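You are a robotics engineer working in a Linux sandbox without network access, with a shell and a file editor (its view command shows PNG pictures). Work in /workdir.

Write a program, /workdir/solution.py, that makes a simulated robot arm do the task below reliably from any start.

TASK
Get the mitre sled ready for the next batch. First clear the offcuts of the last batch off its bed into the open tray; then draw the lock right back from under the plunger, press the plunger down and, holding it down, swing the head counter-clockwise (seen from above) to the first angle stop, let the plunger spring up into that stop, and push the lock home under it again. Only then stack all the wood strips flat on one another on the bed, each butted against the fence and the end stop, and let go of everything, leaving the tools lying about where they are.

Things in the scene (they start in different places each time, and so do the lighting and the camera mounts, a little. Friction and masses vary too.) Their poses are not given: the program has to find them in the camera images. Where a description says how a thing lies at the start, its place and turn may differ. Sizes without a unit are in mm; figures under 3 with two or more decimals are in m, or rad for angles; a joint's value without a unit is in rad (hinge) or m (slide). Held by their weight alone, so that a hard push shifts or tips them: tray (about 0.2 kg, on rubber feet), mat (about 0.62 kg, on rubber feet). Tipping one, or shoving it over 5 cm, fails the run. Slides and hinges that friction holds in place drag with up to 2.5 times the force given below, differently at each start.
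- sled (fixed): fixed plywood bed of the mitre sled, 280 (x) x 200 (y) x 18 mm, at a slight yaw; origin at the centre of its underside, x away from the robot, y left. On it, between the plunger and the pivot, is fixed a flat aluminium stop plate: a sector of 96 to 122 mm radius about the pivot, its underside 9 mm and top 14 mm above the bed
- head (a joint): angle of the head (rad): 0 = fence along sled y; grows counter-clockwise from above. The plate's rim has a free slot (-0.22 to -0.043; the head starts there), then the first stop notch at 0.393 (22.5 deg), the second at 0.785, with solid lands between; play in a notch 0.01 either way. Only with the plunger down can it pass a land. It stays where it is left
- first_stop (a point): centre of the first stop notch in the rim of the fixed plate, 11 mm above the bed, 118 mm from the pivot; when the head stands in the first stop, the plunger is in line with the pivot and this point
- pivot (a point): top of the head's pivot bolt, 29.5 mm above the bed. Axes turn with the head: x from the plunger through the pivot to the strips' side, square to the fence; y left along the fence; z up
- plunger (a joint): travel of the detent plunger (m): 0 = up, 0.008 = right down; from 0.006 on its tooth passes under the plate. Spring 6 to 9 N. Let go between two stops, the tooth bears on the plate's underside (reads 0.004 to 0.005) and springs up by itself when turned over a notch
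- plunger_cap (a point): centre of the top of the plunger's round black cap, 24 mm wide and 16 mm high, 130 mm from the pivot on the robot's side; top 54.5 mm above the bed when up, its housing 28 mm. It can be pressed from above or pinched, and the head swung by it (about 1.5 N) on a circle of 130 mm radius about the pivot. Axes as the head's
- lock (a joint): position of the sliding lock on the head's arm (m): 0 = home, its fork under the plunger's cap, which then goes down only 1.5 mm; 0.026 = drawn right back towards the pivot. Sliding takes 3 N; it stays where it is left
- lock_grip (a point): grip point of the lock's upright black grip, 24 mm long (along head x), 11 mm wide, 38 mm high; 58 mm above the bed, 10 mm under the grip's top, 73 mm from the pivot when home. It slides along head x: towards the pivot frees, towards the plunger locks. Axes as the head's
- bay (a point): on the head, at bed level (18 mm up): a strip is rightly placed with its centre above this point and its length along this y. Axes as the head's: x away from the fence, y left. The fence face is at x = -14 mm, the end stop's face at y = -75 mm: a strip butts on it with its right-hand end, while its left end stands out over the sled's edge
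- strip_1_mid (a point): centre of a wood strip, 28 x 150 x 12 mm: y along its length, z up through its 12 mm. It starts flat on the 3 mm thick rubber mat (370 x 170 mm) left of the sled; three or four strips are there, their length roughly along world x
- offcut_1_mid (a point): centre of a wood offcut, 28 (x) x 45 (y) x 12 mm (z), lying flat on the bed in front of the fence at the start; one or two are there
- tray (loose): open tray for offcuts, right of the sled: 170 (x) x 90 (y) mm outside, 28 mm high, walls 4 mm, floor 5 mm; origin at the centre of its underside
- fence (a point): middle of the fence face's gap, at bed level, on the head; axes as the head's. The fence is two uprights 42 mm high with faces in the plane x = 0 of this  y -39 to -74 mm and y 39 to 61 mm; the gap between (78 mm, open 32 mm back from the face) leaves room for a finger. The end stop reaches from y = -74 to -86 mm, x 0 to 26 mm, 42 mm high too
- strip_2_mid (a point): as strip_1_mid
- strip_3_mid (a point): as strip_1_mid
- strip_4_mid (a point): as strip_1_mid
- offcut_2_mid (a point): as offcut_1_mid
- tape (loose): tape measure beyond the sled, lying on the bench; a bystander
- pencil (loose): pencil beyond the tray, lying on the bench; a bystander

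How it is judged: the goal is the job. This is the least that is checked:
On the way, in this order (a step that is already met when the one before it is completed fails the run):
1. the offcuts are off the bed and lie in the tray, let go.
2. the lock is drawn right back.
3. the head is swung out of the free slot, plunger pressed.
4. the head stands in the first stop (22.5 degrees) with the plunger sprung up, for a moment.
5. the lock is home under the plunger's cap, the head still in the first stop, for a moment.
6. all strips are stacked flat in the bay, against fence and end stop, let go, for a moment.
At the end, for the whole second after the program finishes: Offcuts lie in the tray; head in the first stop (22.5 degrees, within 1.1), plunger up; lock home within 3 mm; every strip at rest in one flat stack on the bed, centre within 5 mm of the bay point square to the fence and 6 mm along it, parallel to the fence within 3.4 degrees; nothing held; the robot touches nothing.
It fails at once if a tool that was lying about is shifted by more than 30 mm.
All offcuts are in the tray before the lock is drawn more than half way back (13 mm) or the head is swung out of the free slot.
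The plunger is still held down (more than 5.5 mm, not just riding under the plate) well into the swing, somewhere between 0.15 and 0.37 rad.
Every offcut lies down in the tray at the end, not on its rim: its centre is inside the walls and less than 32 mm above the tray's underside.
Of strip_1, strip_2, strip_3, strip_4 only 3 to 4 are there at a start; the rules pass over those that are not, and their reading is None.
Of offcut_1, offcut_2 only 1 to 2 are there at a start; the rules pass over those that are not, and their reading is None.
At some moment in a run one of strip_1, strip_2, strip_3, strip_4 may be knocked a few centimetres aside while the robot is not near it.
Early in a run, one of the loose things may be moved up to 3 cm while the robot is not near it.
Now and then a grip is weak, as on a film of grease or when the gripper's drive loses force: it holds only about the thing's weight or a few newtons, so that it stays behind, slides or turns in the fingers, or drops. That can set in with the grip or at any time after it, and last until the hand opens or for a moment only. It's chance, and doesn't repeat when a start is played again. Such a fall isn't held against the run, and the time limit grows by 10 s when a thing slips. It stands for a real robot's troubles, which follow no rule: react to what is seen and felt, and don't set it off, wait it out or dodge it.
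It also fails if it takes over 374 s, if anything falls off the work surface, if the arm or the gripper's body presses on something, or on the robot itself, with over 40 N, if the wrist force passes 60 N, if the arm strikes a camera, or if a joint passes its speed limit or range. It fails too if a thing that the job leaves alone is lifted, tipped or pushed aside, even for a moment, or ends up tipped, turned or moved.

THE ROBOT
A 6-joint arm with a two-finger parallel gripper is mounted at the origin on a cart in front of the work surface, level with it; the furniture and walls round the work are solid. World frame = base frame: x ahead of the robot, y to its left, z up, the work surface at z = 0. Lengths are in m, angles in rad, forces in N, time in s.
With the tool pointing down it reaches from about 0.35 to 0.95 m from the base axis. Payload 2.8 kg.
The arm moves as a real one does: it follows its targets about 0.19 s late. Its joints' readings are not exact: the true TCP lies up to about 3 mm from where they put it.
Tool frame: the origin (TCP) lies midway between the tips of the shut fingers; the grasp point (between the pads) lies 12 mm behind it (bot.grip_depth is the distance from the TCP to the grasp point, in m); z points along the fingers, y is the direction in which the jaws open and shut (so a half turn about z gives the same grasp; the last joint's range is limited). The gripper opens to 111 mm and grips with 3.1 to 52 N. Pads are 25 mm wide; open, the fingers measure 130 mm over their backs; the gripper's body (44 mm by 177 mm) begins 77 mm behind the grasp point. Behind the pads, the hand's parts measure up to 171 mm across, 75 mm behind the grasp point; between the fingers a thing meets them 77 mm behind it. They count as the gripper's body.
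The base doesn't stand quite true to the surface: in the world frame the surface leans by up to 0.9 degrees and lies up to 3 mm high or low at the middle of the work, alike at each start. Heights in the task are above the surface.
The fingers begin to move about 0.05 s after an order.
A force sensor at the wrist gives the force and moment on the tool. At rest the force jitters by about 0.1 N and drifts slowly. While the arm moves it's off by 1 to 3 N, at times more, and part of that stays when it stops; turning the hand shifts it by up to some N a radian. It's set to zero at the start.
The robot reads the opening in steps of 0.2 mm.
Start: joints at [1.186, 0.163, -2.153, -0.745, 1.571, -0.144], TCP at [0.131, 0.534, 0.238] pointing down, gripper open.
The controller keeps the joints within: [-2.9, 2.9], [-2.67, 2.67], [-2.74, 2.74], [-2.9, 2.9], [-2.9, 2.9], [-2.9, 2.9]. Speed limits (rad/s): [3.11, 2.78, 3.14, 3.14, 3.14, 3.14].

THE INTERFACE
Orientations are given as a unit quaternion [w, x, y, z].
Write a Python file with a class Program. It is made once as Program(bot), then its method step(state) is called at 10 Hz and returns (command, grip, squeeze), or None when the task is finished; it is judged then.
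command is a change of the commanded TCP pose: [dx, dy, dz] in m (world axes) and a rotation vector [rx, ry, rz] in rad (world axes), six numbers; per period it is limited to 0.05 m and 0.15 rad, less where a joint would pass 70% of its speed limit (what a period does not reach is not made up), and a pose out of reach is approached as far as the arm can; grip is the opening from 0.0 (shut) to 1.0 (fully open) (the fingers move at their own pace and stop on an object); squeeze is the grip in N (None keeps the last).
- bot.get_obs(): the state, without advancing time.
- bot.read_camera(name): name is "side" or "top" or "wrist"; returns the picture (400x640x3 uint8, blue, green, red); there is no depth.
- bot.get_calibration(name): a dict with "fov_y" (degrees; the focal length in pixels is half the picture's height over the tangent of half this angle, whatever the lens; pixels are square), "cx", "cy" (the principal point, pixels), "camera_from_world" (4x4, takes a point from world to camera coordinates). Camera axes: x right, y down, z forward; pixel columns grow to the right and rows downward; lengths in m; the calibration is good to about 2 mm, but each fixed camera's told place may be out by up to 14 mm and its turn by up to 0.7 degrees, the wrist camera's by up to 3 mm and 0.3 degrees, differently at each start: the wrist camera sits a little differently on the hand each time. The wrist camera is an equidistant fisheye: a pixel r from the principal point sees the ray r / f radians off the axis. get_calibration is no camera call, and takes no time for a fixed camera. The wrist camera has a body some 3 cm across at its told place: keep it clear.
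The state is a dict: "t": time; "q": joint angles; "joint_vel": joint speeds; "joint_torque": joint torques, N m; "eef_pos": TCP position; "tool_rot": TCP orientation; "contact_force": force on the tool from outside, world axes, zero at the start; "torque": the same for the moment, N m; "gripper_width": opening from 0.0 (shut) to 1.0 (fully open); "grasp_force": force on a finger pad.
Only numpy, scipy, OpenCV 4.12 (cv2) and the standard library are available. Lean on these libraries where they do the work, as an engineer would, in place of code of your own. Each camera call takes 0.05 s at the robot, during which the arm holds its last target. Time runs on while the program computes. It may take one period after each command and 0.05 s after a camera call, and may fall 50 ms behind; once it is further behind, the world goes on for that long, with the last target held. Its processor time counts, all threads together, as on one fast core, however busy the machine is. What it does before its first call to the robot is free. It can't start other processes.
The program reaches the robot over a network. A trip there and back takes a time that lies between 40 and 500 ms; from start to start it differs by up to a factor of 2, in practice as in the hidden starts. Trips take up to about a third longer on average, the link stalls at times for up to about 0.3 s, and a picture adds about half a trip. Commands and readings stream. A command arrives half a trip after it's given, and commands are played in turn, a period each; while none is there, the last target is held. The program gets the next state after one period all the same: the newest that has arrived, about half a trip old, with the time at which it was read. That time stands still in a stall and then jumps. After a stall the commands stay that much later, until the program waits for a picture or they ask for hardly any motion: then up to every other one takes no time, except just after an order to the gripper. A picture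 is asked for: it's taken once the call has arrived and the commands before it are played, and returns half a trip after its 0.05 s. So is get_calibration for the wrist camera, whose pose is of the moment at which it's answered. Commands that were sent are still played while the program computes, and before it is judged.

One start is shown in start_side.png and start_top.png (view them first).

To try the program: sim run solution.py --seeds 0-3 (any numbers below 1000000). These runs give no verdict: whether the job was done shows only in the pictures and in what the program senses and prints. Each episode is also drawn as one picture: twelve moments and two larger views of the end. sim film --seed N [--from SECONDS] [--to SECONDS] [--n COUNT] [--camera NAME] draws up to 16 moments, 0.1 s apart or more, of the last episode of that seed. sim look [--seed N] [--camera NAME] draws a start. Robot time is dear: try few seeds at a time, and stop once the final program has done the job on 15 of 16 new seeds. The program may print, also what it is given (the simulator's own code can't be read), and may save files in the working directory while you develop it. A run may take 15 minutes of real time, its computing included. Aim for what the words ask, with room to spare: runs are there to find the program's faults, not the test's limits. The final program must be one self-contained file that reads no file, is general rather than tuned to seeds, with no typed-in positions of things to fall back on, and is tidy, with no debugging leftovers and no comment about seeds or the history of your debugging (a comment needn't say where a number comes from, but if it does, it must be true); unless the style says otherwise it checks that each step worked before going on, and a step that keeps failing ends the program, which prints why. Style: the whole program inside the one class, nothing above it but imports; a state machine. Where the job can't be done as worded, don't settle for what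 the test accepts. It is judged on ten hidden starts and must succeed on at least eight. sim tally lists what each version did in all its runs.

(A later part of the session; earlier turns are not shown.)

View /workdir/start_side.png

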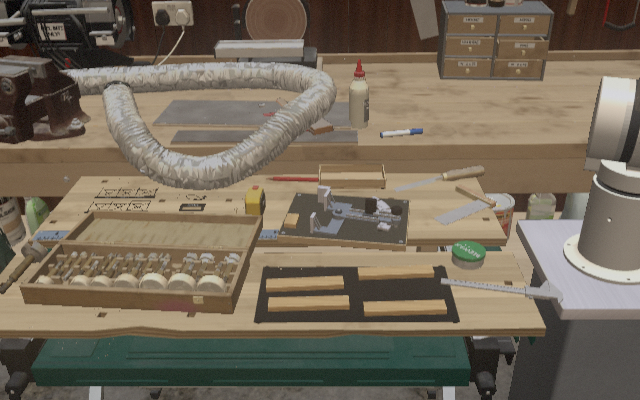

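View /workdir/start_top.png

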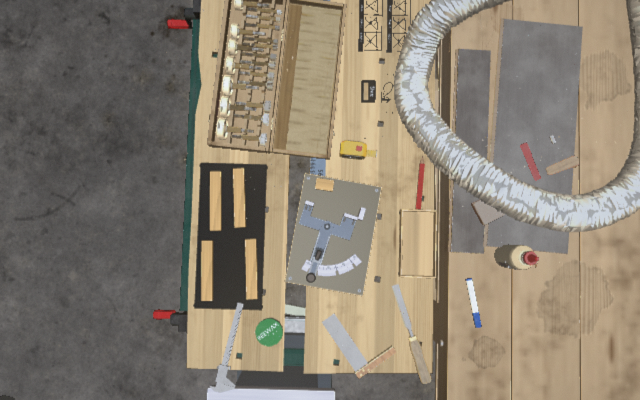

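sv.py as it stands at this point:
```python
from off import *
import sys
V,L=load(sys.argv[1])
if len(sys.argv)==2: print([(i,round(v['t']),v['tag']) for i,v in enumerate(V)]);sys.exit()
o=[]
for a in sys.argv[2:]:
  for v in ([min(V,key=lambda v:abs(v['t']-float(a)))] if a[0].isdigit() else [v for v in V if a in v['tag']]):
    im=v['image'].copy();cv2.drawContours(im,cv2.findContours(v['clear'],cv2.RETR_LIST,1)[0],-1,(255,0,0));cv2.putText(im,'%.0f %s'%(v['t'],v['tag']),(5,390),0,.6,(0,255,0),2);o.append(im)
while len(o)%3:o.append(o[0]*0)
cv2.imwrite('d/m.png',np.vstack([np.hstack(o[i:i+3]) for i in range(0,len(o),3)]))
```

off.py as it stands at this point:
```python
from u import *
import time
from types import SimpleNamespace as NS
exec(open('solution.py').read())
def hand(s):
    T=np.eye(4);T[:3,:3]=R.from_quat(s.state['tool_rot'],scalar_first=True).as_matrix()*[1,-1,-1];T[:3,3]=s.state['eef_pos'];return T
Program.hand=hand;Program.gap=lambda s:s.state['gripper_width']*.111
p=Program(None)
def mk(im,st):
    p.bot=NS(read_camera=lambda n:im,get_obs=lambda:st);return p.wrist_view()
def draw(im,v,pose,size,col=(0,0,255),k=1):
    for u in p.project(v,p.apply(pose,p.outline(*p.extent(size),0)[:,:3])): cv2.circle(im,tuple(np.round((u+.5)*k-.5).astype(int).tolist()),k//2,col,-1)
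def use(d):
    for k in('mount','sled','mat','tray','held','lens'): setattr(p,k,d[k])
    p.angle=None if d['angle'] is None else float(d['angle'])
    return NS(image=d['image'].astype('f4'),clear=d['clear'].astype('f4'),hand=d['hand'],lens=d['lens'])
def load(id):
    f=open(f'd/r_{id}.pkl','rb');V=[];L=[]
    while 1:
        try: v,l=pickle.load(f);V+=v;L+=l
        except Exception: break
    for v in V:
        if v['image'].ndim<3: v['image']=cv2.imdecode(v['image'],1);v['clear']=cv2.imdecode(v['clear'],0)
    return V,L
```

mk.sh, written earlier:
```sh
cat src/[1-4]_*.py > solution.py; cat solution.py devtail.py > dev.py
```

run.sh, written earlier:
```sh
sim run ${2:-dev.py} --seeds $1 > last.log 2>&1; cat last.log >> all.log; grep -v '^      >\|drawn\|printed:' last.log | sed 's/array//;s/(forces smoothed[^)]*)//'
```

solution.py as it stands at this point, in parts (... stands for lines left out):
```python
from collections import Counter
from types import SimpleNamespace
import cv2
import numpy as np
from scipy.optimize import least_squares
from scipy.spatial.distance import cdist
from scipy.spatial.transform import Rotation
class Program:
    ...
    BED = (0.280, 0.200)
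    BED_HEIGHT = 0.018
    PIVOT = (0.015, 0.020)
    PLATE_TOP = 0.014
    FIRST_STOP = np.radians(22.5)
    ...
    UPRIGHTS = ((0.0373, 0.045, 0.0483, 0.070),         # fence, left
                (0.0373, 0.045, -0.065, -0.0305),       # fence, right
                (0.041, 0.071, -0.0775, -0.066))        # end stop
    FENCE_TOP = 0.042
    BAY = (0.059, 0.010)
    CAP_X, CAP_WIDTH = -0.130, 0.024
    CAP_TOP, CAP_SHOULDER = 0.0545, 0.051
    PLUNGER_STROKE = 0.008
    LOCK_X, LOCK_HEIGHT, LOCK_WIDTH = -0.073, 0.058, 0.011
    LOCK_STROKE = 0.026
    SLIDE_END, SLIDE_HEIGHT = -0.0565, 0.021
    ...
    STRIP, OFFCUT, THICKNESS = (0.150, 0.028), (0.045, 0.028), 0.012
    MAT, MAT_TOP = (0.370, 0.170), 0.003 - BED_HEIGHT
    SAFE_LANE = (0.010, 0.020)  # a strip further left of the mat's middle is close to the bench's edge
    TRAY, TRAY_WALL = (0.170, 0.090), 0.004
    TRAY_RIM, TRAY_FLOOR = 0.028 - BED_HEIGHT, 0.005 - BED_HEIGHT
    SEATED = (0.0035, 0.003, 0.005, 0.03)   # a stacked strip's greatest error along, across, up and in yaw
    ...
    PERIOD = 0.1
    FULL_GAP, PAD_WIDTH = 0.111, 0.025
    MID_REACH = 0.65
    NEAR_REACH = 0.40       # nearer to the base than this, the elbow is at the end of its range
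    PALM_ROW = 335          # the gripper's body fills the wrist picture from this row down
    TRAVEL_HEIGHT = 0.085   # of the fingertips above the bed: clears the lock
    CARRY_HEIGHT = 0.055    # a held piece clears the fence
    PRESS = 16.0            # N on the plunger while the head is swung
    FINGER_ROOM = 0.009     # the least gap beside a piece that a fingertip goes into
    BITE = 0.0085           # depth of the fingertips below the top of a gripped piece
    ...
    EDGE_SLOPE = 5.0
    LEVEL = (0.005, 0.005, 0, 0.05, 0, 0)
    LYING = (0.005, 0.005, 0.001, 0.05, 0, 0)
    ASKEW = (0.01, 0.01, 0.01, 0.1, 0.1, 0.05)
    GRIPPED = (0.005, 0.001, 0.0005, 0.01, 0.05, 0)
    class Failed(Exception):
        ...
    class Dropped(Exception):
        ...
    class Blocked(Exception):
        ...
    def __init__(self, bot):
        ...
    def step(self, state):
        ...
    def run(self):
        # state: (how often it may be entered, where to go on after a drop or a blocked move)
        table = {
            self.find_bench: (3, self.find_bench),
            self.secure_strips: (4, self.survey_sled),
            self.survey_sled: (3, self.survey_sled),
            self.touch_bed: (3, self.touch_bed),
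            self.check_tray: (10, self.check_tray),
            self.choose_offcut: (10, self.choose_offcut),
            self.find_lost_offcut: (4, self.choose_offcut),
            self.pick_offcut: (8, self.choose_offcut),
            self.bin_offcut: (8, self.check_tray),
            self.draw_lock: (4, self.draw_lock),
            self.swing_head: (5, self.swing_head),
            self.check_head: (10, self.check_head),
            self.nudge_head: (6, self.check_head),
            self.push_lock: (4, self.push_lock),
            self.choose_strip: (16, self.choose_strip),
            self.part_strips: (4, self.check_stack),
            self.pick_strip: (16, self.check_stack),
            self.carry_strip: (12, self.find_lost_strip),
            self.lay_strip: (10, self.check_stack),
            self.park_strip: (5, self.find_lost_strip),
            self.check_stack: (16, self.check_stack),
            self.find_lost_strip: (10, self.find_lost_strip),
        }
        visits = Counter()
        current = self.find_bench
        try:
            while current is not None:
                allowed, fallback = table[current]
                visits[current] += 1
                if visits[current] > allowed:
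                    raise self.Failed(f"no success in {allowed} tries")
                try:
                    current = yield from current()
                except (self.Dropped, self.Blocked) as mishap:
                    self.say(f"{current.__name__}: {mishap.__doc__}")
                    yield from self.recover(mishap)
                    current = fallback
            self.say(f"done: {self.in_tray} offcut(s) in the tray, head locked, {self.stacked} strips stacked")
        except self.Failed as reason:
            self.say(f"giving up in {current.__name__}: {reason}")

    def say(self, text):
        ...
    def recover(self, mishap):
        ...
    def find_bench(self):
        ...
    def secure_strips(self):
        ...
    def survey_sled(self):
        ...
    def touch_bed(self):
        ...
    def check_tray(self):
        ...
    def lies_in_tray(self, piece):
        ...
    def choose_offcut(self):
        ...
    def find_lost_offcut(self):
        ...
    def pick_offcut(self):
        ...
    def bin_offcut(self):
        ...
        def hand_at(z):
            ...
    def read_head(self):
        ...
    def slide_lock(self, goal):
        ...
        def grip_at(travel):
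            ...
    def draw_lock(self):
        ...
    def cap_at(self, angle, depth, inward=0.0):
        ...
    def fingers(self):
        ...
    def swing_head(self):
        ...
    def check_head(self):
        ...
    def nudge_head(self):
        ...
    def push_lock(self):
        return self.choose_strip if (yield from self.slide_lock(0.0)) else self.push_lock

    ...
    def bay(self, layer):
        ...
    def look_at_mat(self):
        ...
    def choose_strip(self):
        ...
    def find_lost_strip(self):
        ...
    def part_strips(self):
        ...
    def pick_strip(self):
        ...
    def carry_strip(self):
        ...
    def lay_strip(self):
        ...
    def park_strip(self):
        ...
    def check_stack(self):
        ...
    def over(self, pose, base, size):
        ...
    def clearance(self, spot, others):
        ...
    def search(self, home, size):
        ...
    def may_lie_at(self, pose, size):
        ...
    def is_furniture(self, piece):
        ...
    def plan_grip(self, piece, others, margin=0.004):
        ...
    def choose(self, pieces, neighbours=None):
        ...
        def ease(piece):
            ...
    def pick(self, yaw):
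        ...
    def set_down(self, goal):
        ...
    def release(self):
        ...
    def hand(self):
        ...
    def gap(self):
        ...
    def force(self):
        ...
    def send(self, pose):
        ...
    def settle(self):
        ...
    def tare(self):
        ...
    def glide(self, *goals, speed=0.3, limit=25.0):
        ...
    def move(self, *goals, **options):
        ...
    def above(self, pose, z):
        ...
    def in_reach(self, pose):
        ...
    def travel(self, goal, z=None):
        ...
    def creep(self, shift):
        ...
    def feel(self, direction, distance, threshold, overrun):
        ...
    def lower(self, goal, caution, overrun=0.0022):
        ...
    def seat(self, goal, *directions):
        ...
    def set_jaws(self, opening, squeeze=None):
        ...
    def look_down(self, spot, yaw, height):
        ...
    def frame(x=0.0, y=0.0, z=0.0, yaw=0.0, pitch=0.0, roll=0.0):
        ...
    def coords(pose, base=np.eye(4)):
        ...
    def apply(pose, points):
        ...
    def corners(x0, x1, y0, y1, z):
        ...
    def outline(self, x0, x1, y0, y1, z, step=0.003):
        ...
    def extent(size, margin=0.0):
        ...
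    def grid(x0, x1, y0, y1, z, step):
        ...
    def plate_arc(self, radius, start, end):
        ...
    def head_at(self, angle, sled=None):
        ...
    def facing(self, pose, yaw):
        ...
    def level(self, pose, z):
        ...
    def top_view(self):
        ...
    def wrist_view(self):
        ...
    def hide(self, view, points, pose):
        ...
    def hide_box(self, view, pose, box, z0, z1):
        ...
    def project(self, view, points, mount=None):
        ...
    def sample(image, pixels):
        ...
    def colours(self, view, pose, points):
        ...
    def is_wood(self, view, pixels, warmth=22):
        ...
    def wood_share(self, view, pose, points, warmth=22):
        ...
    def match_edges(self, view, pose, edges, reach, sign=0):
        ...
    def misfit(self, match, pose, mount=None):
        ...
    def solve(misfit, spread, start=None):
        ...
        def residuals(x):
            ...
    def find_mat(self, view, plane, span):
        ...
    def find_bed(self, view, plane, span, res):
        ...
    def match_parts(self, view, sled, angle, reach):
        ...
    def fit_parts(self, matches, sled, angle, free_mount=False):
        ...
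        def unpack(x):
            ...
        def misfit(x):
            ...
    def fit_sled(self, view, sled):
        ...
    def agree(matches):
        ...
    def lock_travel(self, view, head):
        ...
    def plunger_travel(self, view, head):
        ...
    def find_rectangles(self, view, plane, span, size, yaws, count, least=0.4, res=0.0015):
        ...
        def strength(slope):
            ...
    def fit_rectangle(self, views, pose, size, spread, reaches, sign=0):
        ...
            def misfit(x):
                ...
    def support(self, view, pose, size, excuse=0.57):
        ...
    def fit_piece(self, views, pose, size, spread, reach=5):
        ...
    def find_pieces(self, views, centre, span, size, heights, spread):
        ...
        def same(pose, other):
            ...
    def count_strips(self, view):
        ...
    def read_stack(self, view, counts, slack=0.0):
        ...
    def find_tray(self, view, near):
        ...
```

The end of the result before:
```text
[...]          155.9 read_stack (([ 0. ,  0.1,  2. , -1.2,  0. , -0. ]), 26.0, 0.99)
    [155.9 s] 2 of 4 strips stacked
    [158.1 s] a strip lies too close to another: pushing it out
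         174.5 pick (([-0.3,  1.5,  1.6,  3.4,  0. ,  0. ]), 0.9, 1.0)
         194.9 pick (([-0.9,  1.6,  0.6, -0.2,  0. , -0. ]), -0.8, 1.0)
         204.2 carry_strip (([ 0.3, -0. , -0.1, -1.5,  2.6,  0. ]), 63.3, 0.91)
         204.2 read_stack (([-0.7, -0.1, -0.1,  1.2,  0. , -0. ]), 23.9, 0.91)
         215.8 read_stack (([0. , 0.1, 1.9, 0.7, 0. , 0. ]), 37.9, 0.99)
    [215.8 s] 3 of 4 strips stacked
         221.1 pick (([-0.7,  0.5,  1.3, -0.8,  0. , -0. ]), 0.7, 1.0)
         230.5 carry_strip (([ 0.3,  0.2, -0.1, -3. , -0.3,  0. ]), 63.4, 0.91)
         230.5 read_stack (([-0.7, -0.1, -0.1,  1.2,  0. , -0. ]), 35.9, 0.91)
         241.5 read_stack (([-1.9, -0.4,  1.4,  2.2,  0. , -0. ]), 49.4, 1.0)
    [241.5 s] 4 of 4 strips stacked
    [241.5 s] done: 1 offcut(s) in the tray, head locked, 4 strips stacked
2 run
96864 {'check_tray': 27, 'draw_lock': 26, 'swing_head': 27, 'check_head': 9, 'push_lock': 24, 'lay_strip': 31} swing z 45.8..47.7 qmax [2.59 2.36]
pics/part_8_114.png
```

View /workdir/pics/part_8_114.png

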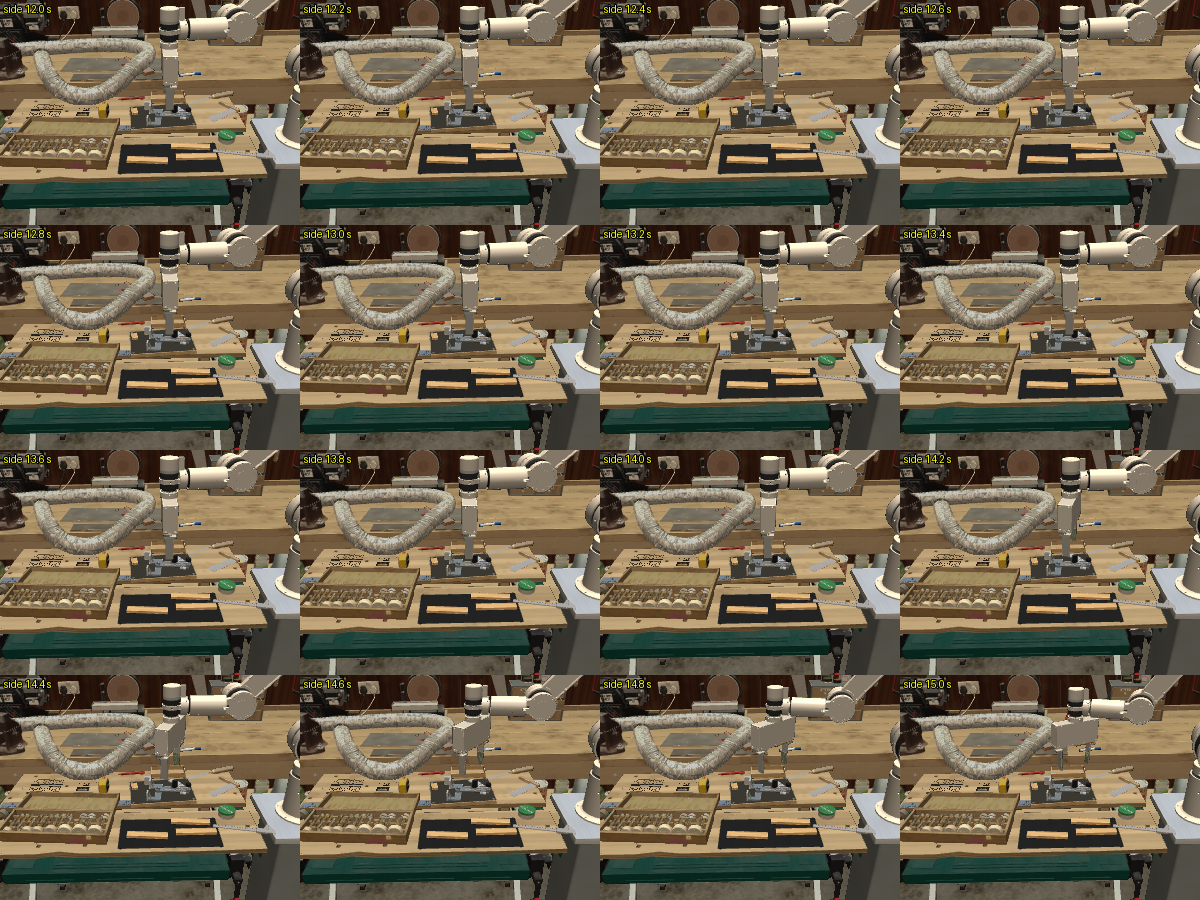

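```bash
cd /workdir && sim film --seed 114 --from 8.8 --to 11.8 --n 16 --camera side
```

View /workdir/pics/part_9_114.png

```text
picture: /workdir/pics/part_9_114.png
```

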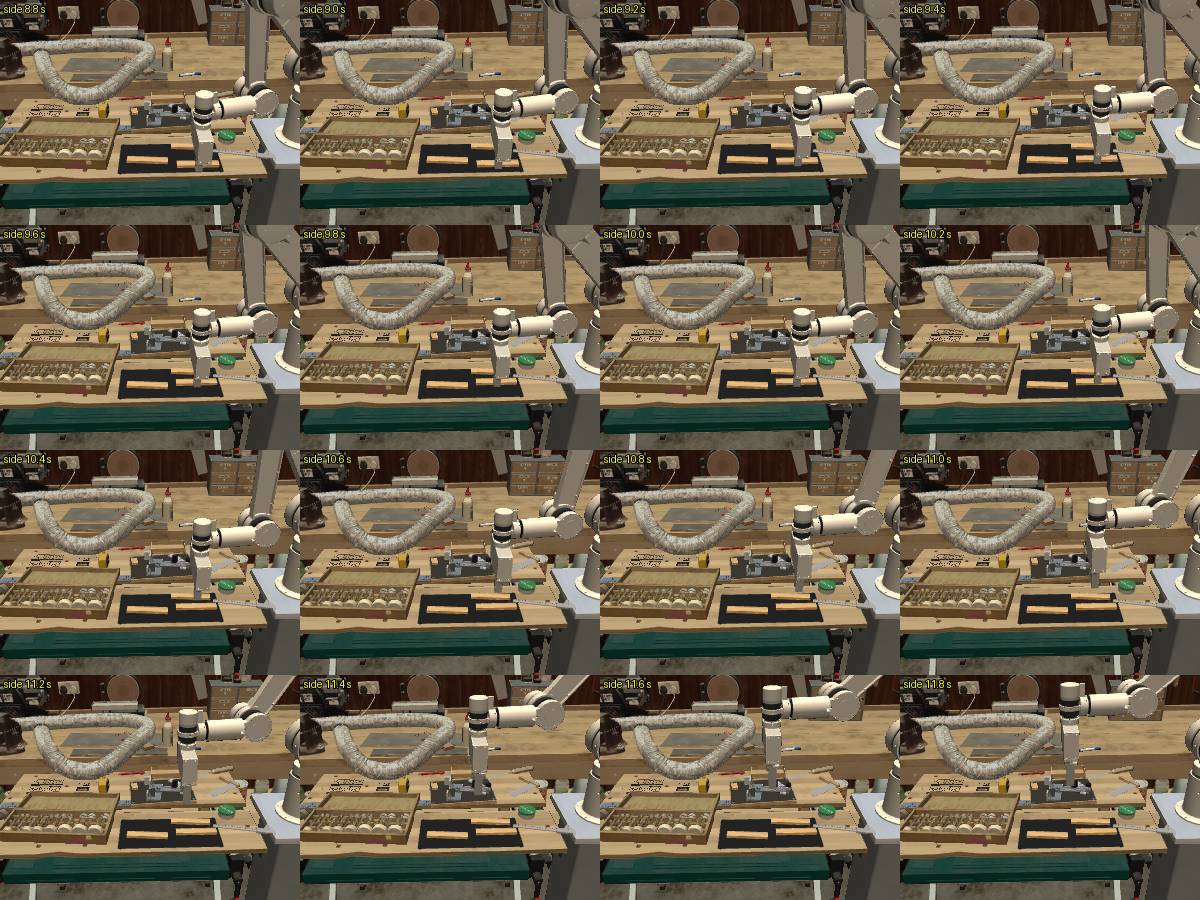

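```bash
cd /workdir && sh mk.sh && md5sum solution.py && sim film --seed 114 --from 5.8 --to 8.8 --n 16 --camera side && cp $(ls -t pics/part_*_114.png | head -1) d/k.png; sim run solution.py --seeds 200-203 2>&1 | tee -a final2.log | sed 's/(forces smoothed[^)]*)//'
```

View /workdir/d/k.png

```text
4b0ebbbdb7365d669c28c81000846208  solution.py
picture: /workdir/pics/part_10_114.png
seed 200: ran (208.02 s, 4.78 s of it while the program computed)
  peaks : {'wrist_N': 29.49, 'joint_speed': 0.41}
  printed:
    [ 64.4 s] head at -9.33 degrees, lock at 0.8 mm, plunger at -1.7 mm
    [ 72.3 s] head at -9.17 degrees, lock at 26.0 mm, plunger at -0.7 mm
    [ 88.4 s] head at 22.43 degrees, lock at 26.0 mm, plunger at 3.5 mm
    [ 96.8 s] head at 22.64 degrees, lock at 26.0 mm, plunger at -1.0 mm
    [105.4 s] head at 22.60 degrees, lock at -0.2 mm, plunger at -1.2 mm
    [131.6 s] 1 of 4 strips stacked
    [156.3 s] 2 of 4 strips stacked
    [181.4 s] 3 of 4 strips stacked
    [206.5 s] 4 of 4 strips stacked
    [206.5 s] done: 1 offcut(s) in the tray, head locked, 4 strips stacked
seed 201: ran (187.26 s, 10.58 s of it while the program computed)
  peaks : {'wrist_N': 31.43, 'joint_speed': 0.42}
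  printed:
    [ 60.2 s] head at -8.48 degrees, lock at 0.3 mm, plunger at 0.0 mm
    [ 68.3 s] head at -8.51 degrees, lock at 25.5 mm, plunger at -0.5 mm
    [ 83.4 s] head at 22.53 degrees, lock at 25.8 mm, plunger at -0.7 mm
    [ 91.8 s] head at 22.37 degrees, lock at -0.7 mm, plunger at -0.2 mm
    [117.2 s] 1 of 4 strips stacked
    [141.9 s] 2 of 4 strips stacked
    [166.7 s] 3 of 4 strips stacked
    [184.5 s] giving up in find_lost_strip: 3 of 4 strips are stacked, and no other is to be found
seed 202: ran (263.87 s, 5.88 s of it while the program computed)
  peaks : {'wrist_N': 27.82, 'joint_speed': 0.4}
  printed:
    [ 96.0 s] head at -6.37 degrees, lock at 0.0 mm, plunger at -0.2 mm
    [104.9 s] head at -6.36 degrees, lock at 25.8 mm, plunger at -0.5 mm
    [121.6 s] head at 22.79 degrees, lock at 26.0 mm, plunger at 3.5 mm
    [130.5 s] head at 22.66 degrees, lock at 26.0 mm, plunger at -0.7 mm
    [139.7 s] head at 22.61 degrees, lock at 0.0 mm, plunger at -0.5 mm
    [169.0 s] 1 of 3 strips stacked
    [171.9 s] a strip lies too close to another: pushing it out
    [233.0 s] 2 of 3 strips stacked
    [262.3 s] 3 of 3 strips stacked
    [262.3 s] done: 2 offcut(s) in the tray, head locked, 3 strips stacked
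seed 203: ran (236.65 s, 5.5 s of it while the program computed)
  peaks : {'wrist_N': 33.66, 'joint_speed': 0.42}
  printed:
    [ 92.2 s] head at -7.09 degrees, lock at 0.3 mm, plunger at -1.5 mm
    [101.1 s] head at -7.05 degrees, lock at 26.5 mm, plunger at -0.7 mm
    [118.0 s] head at 21.98 degrees, lock at 26.5 mm, plunger at 3.8 mm
    [127.8 s] head at 22.56 degrees, lock at 26.3 mm, plunger at -0.5 mm
    [136.7 s] head at 22.54 degrees, lock at -0.7 mm, plunger at 0.5 mm
    [165.1 s] 1 of 3 strips stacked
    [191.9 s] 2 of 3 strips stacked
    [204.3 s] pick_strip: The piece has left the fingers.
    [208.2 s] 2 of 3 strips stacked
    [235.1 s] 3 of 3 strips stacked
    [235.1 s] done: 2 offcut(s) in the tray, head locked, 3 strips stacked
seed 200 drawn, picture: /workdir/pics/film_86_200.png
seed 201 drawn, picture: /workdir/pics/film_86_201.png
seed 202 drawn, picture: /workdir/pics/film_86_202.png
seed 203 drawn, picture: /workdir/pics/film_86_203.png
4 run
```

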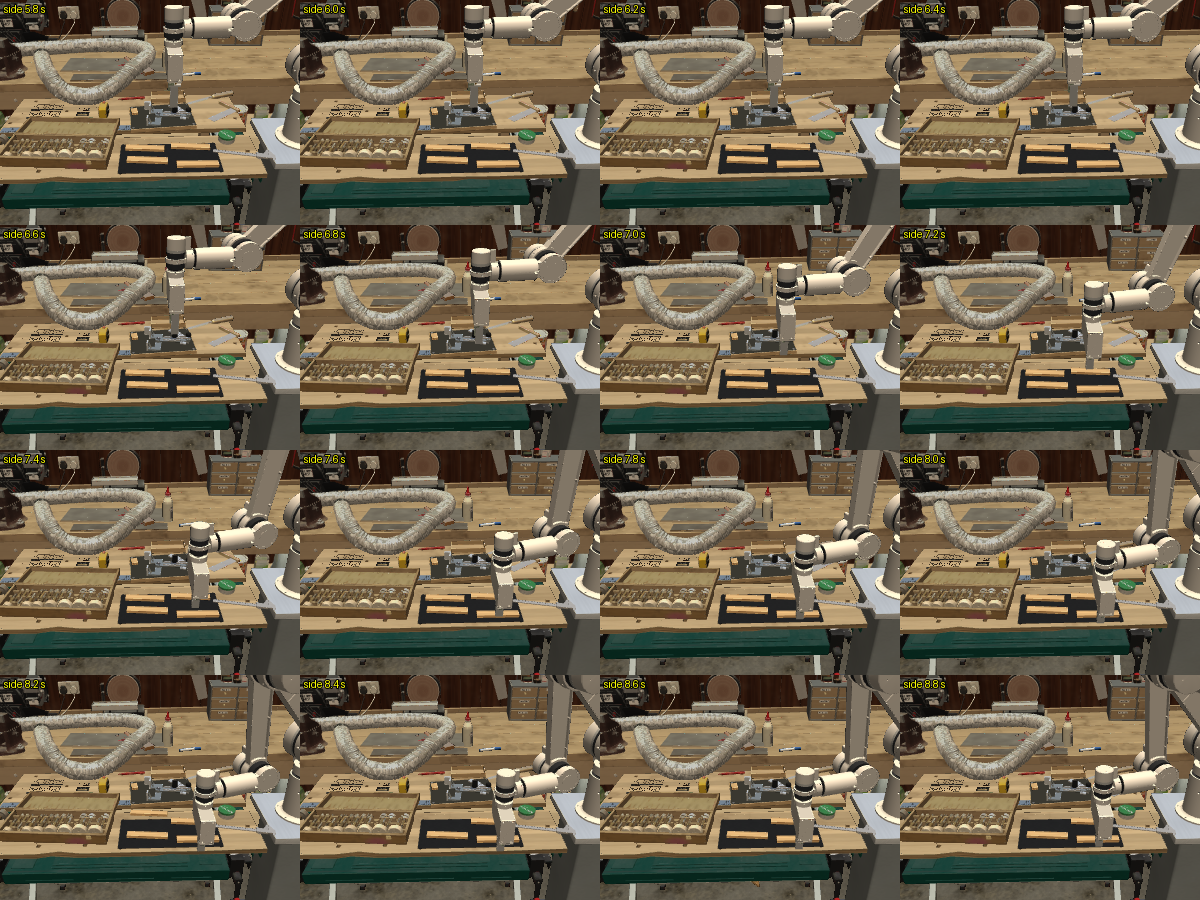

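```bash
cd /workdir && sim film --seed 201 --from 0 --to 45 --n 16 --camera top && cp $(ls -t pics/part_*_201.png | head -1) d/k.png; sim tally | tail -1
```

View /workdir/d/k.png

View /workdir/pics/film_86_201.png

```text
picture: /workdir/pics/part_11_201.png
version 20, solution.py as it stands: 4 runs, on seeds 200-203; peak wrist force 34 N, highest fall 0 mm, largest shift of a thing to be left alone 1 mm
```

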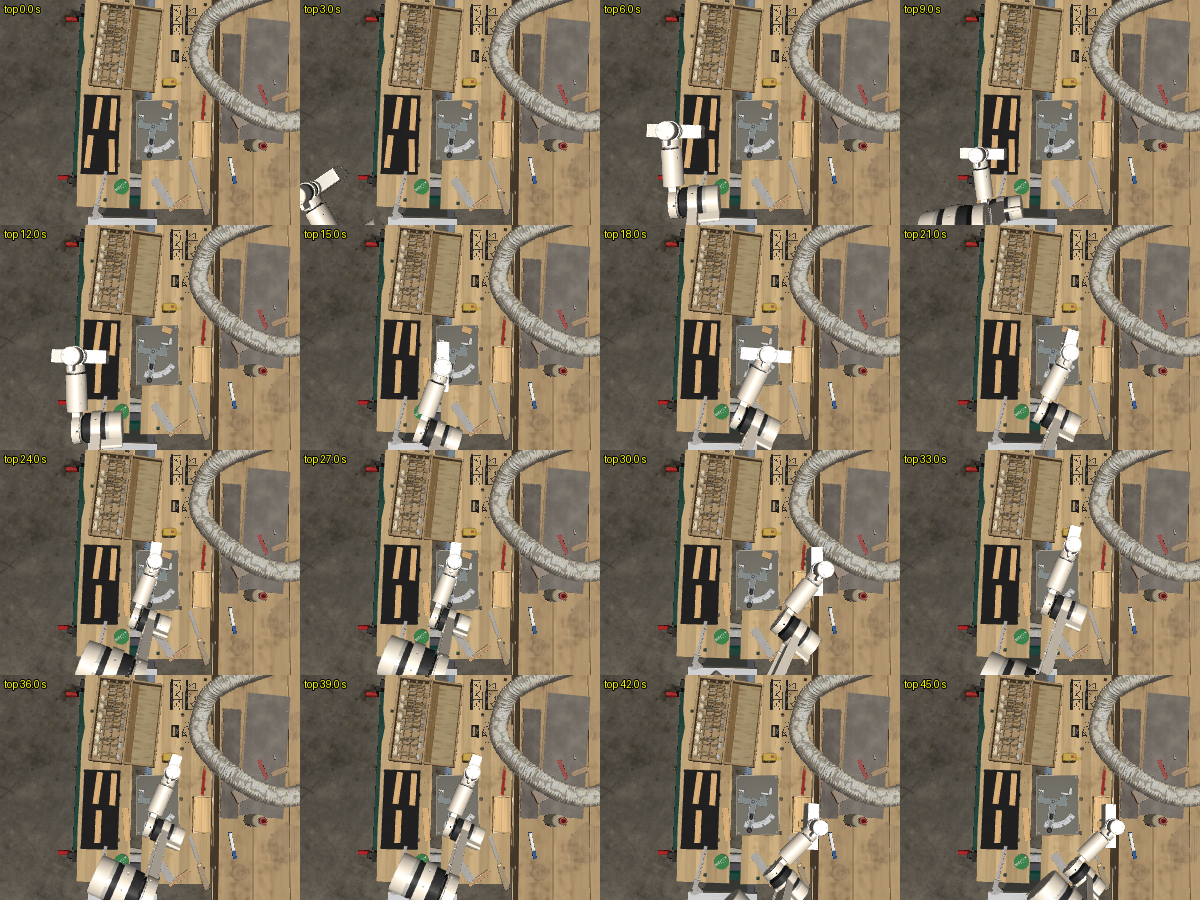

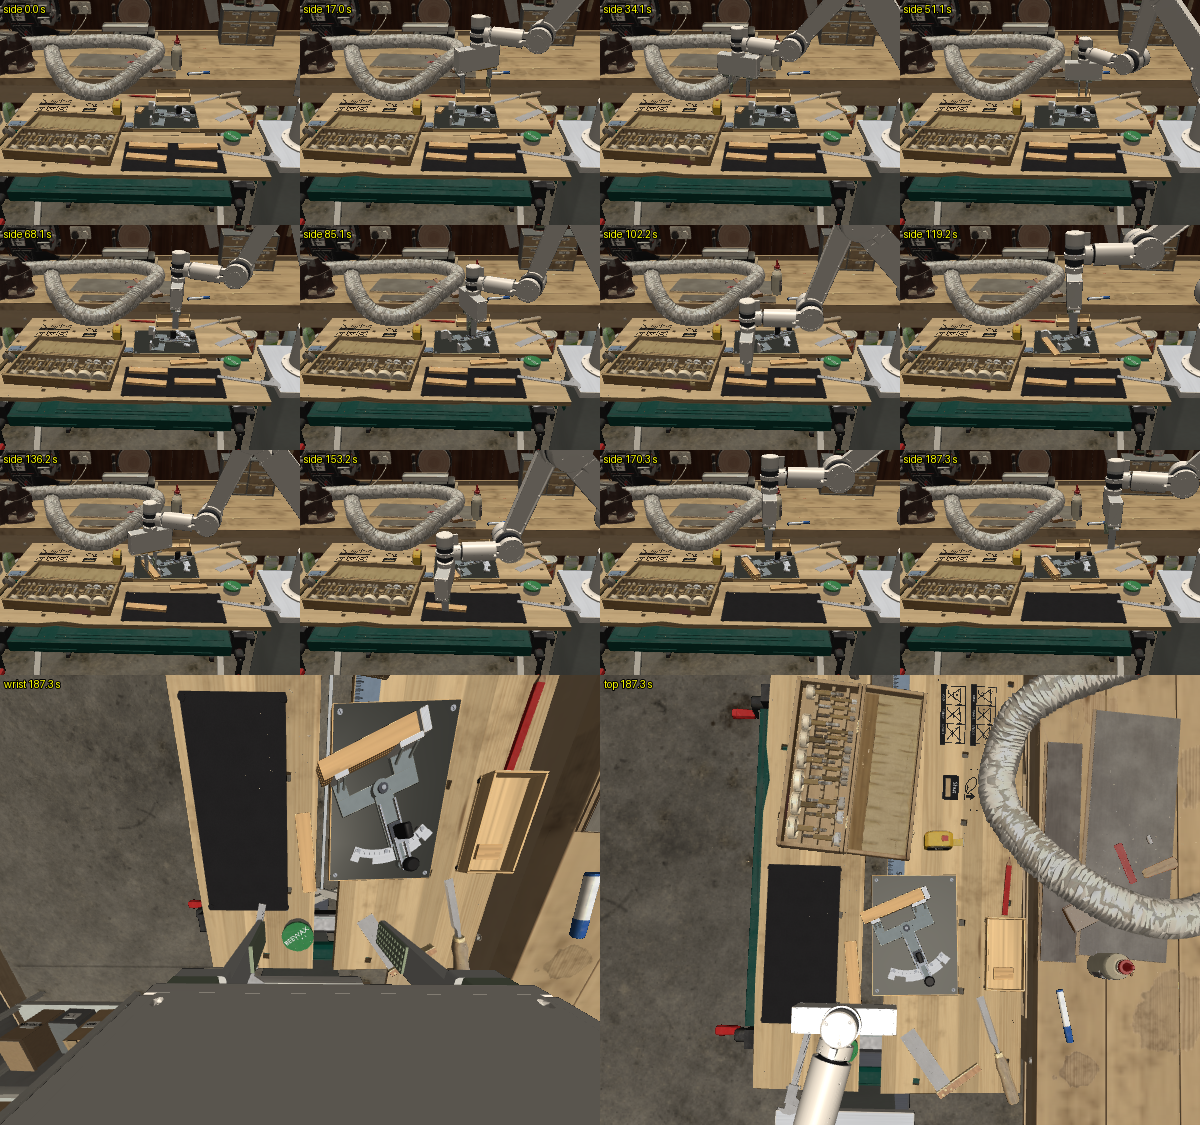

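```bash
cd /workdir && sh run.sh 201 | tail -32; ID=$(grep -o 'ID [0-9]*' last.log | cut -d' ' -f2); python3 sv.py $ID secure survey find_lost; cat > t14.py <<'E'
from off import *
import sys,glob
ids=sys.argv[1:] or [f[4:-4] for f in glob.glob('d/r_*.pkl')]
for id in ids:
  V,L=load(id)
  if len(V)<12 or 'secure' not in V[0]['tag']: continue
  refs=[V[0]]+[d for d in V if 'survey' in d['tag']][:3]+[d for d in V if 'check_tray' in d['tag']][:1]
  R_=[use(d) for d in refs]; use(V[-1])
  def vis(v):
    g=p.grid(*p.extent(p.MAT,-.006),0,.005);return p.sample(v.clear,p.project(v,p.apply(p.mat,g))).mean()
  print(id,[(round(p.count_strips(v),1),round(float(vis(v)),2)) for v in R_])
  S=[d for d in V if 'find_lost_strip' in d['tag']]
  jobs=[([d],[p.MAT_TOP+.012],p.LYING) for d in V if 'choose_strip' in d['tag']][-1:]+[(S[i:i+2],.012*np.arange(-.4,4,1.3),p.ASKEW) for i in range(0,len(S)-1,2)]
  for ds,h,sp in jobs:
    vs=[use(d) for d in ds]
    for q in p.find_pieces(vs,p.mat@p.frame(y=-.08),.28,p.STRIP,h,sp):
      if not(p.over(q.pose,p.mat,p.MAT) or p.over(q.pose,p.sled,p.BED)):
        print('   ',round(ds[0]['t']),len(ds),(p.coords(q.pose,p.mat)*1e3).round(),round(q.support,2),[ (lambda f:f and round(float(f.support),2))(p.fit_piece([v],q.pose,q.size,p.LYING)) for v in R_])
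E
python3 t14.py | sed 's/np.float64//g'
```

View /workdir/d/m.png

```text
    ID 1080 trip 0.21
       count 4.22
       sled [ 555.8 -151.    17.7   28.7    7.2   -4.1] -0.144 mount [ 1.2  0.9  3.5  1.4 -1.5  0.5]
         34.1 pick (([-0.4, -0.2, -0.8, -0.3,  0. , -0. ]), 11.1, 1.0)
    [ 40.2 s] pick_offcut: The piece has left the fingers.
         44.9 pick (([ 0.2,  0.1,  0.2, -2.5,  0. , -0. ]), 12.1, 1.0)
    [ 71.3 s] head at -8.51 degrees, lock at 0.3 mm, plunger at -0.2 mm
    [ 79.3 s] head at -8.71 degrees, lock at 25.8 mm, plunger at -0.2 mm
    [ 94.5 s] head at 22.54 degrees, lock at 26.0 mm, plunger at 0.8 mm
    [102.5 s] head at 22.53 degrees, lock at 0.0 mm, plunger at -0.7 mm
         107.8 pick (([-0.6,  1.8, -0.4,  1.2,  0. , -0. ]), -1.0, 1.0)
         117.0 carry_strip (([  0. ,   0.5,  -0.1,  -1.8, -11.3,  -0. ]), 63.4, 0.91)
         127.8 read_stack (([ 0.4, -0. ,  1.9, -1.2,  0. ,  0. ]), 13.9, 1.0)
    [127.8 s] 1 of 4 strips stacked
         132.9 pick (([-0.3,  0.7,  2.3, -3.6,  0. , -0. ]), 0.3, 1.0)
    [139.5 s] pick_strip: The piece has left the fingers.
         143.1 read_stack (([ 0.2, -0.5,  2.3, -3.7,  0. ,  0. ]), 14.3, 1.0)
    [143.1 s] 1 of 4 strips stacked
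         148.3 pick (([ 0.3,  0.3,  3.1,  0.4,  0. , -0. ]), 0.6, 1.0)
         157.4 carry_strip (([-0.4,  0.6, -0.2, -2.9, -6.1,  0. ]), 63.4, 0.91)
         157.4 read_stack (([-1.3,  0.2, -0. , -1. ,  0. ,  0. ]), 12.0, 0.91)
         167.3 read_stack (([ 0.1, -0.1,  2.3,  1. ,  0. ,  0. ]), 26.3, 1.0)
    [167.3 s] 2 of 4 strips stacked
         172.2 pick (([-0.8,  1.6,  2. , -2. ,  0. ,  0. ]), 0.3, 1.0)
         181.1 carry_strip (([-0.4,  0.6, -0.1, -0.7, -8.8,  0. ]), 63.4, 0.91)
         181.1 read_stack (([-1.7,  0.2, -0.1, -1.3,  0. ,  0. ]), 23.9, 0.91)
         191.5 read_stack (([-0.1, -0.2,  2.7,  0.8,  0. ,  0. ]), 38.7, 1.0)
    [191.5 s] 3 of 4 strips stacked
         201.9 pick None
    [201.9 s] the piece is no longer where it was seen
    [219.2 s] giving up in find_lost_strip: 3 of 4 strips are stacked, and no other is to be found
1 run
57032 [((3.3), 1.0), ((1.9), 0.33), ((3.2), 0.98), ((0.0), 0.0), ((0.0), 0.0)]
76888 [((3.3), 1.0), ((2.9), 0.44), ((3.3), 0.97), ((0.1), 0.01), ((0.0), 0.0)]
4128 [((4.4), 1.0), ((3.2), 0.49), ((4.3), 0.99), ((0.2), 0.02), ((0.0), 0.0)]
96864 [((4.4), 1.0), ((3.1), 0.49), ((4.3), 0.98), ((0.4), 0.03), ((0.0), 0.0)]
62128 [((4.4), 1.0), ((1.9), 0.31), ((3.5), 0.97), ((0.0), 0.0), ((0.0), 0.0)]
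10160 [((4.4), 1.0), ((2.4), 0.39), ((4.4), 0.99), ((0.0), 0.0), ((0.0), 0.0)]
1080 [((4.4), 1.0), ((8.0), 0.42), ((3.3), 0.97), ((0.0), 0.0), ((0.0), 0.0)]
    204 1 [ -66. -122.   12.  118.    0.    0.] 0.9 [None, 0.91, 0.91, 0.97, None]
    196 2 [ -66. -123.   10.  117.   -3.  -36.] 0.89 [None, 0.91, 0.91, 0.97, None]
    196 2 [  84. -114.    6.   75. -142.  -72.] 0.89 [None, None, None, None, None]
    207 2 [ -66. -122.    9.  120.   10.   53.] 0.91 [None, 0.91, 0.91, 0.97, None]
    212 2 [ -67. -124.    8.  115.    9. -119.] 0.82 [None, 1.0, 0.91, 0.94, None]
    217 2 [ -66. -124.   10.  118.   -3.  -66.] 0.96 [None, 0.91, 0.91, 0.97, None]
63872 [((3.3), 1.0), ((2.7), 0.5), ((3.2), 0.99), ((0.6), 0.05), ((0.0), 0.0)]
    184 2 [ 117. -110.   12. 2622.  -34.  -44.] 0.97 [None, None, None, None, None]
33552 [((4.4), 1.0), ((1.7), 0.33), ((4.4), 0.98), ((0.0), 0.0), ((0.0), 0.0)]
1152 [((3.2), 1.0), ((1.5), 0.3), ((3.3), 0.99), ((0.0), 0.0), ((0.0), 0.0)]
68424 [((4.4), 1.0), ((1.9), 0.38), ((3.3), 0.97), ((0.3), 0.03), ((0.0), 0.0)]
29456 [((3.3), 1.0), ((4.7), 0.18), ((3.3), 1.0), ((0.0), 0.0), ((0.0), 0.0)]
90896 [((3.3), 1.0), ((8.5), 0.29), ((3.3), 0.99), ((0.0), 0.0), ((0.0), 0.0)]
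```

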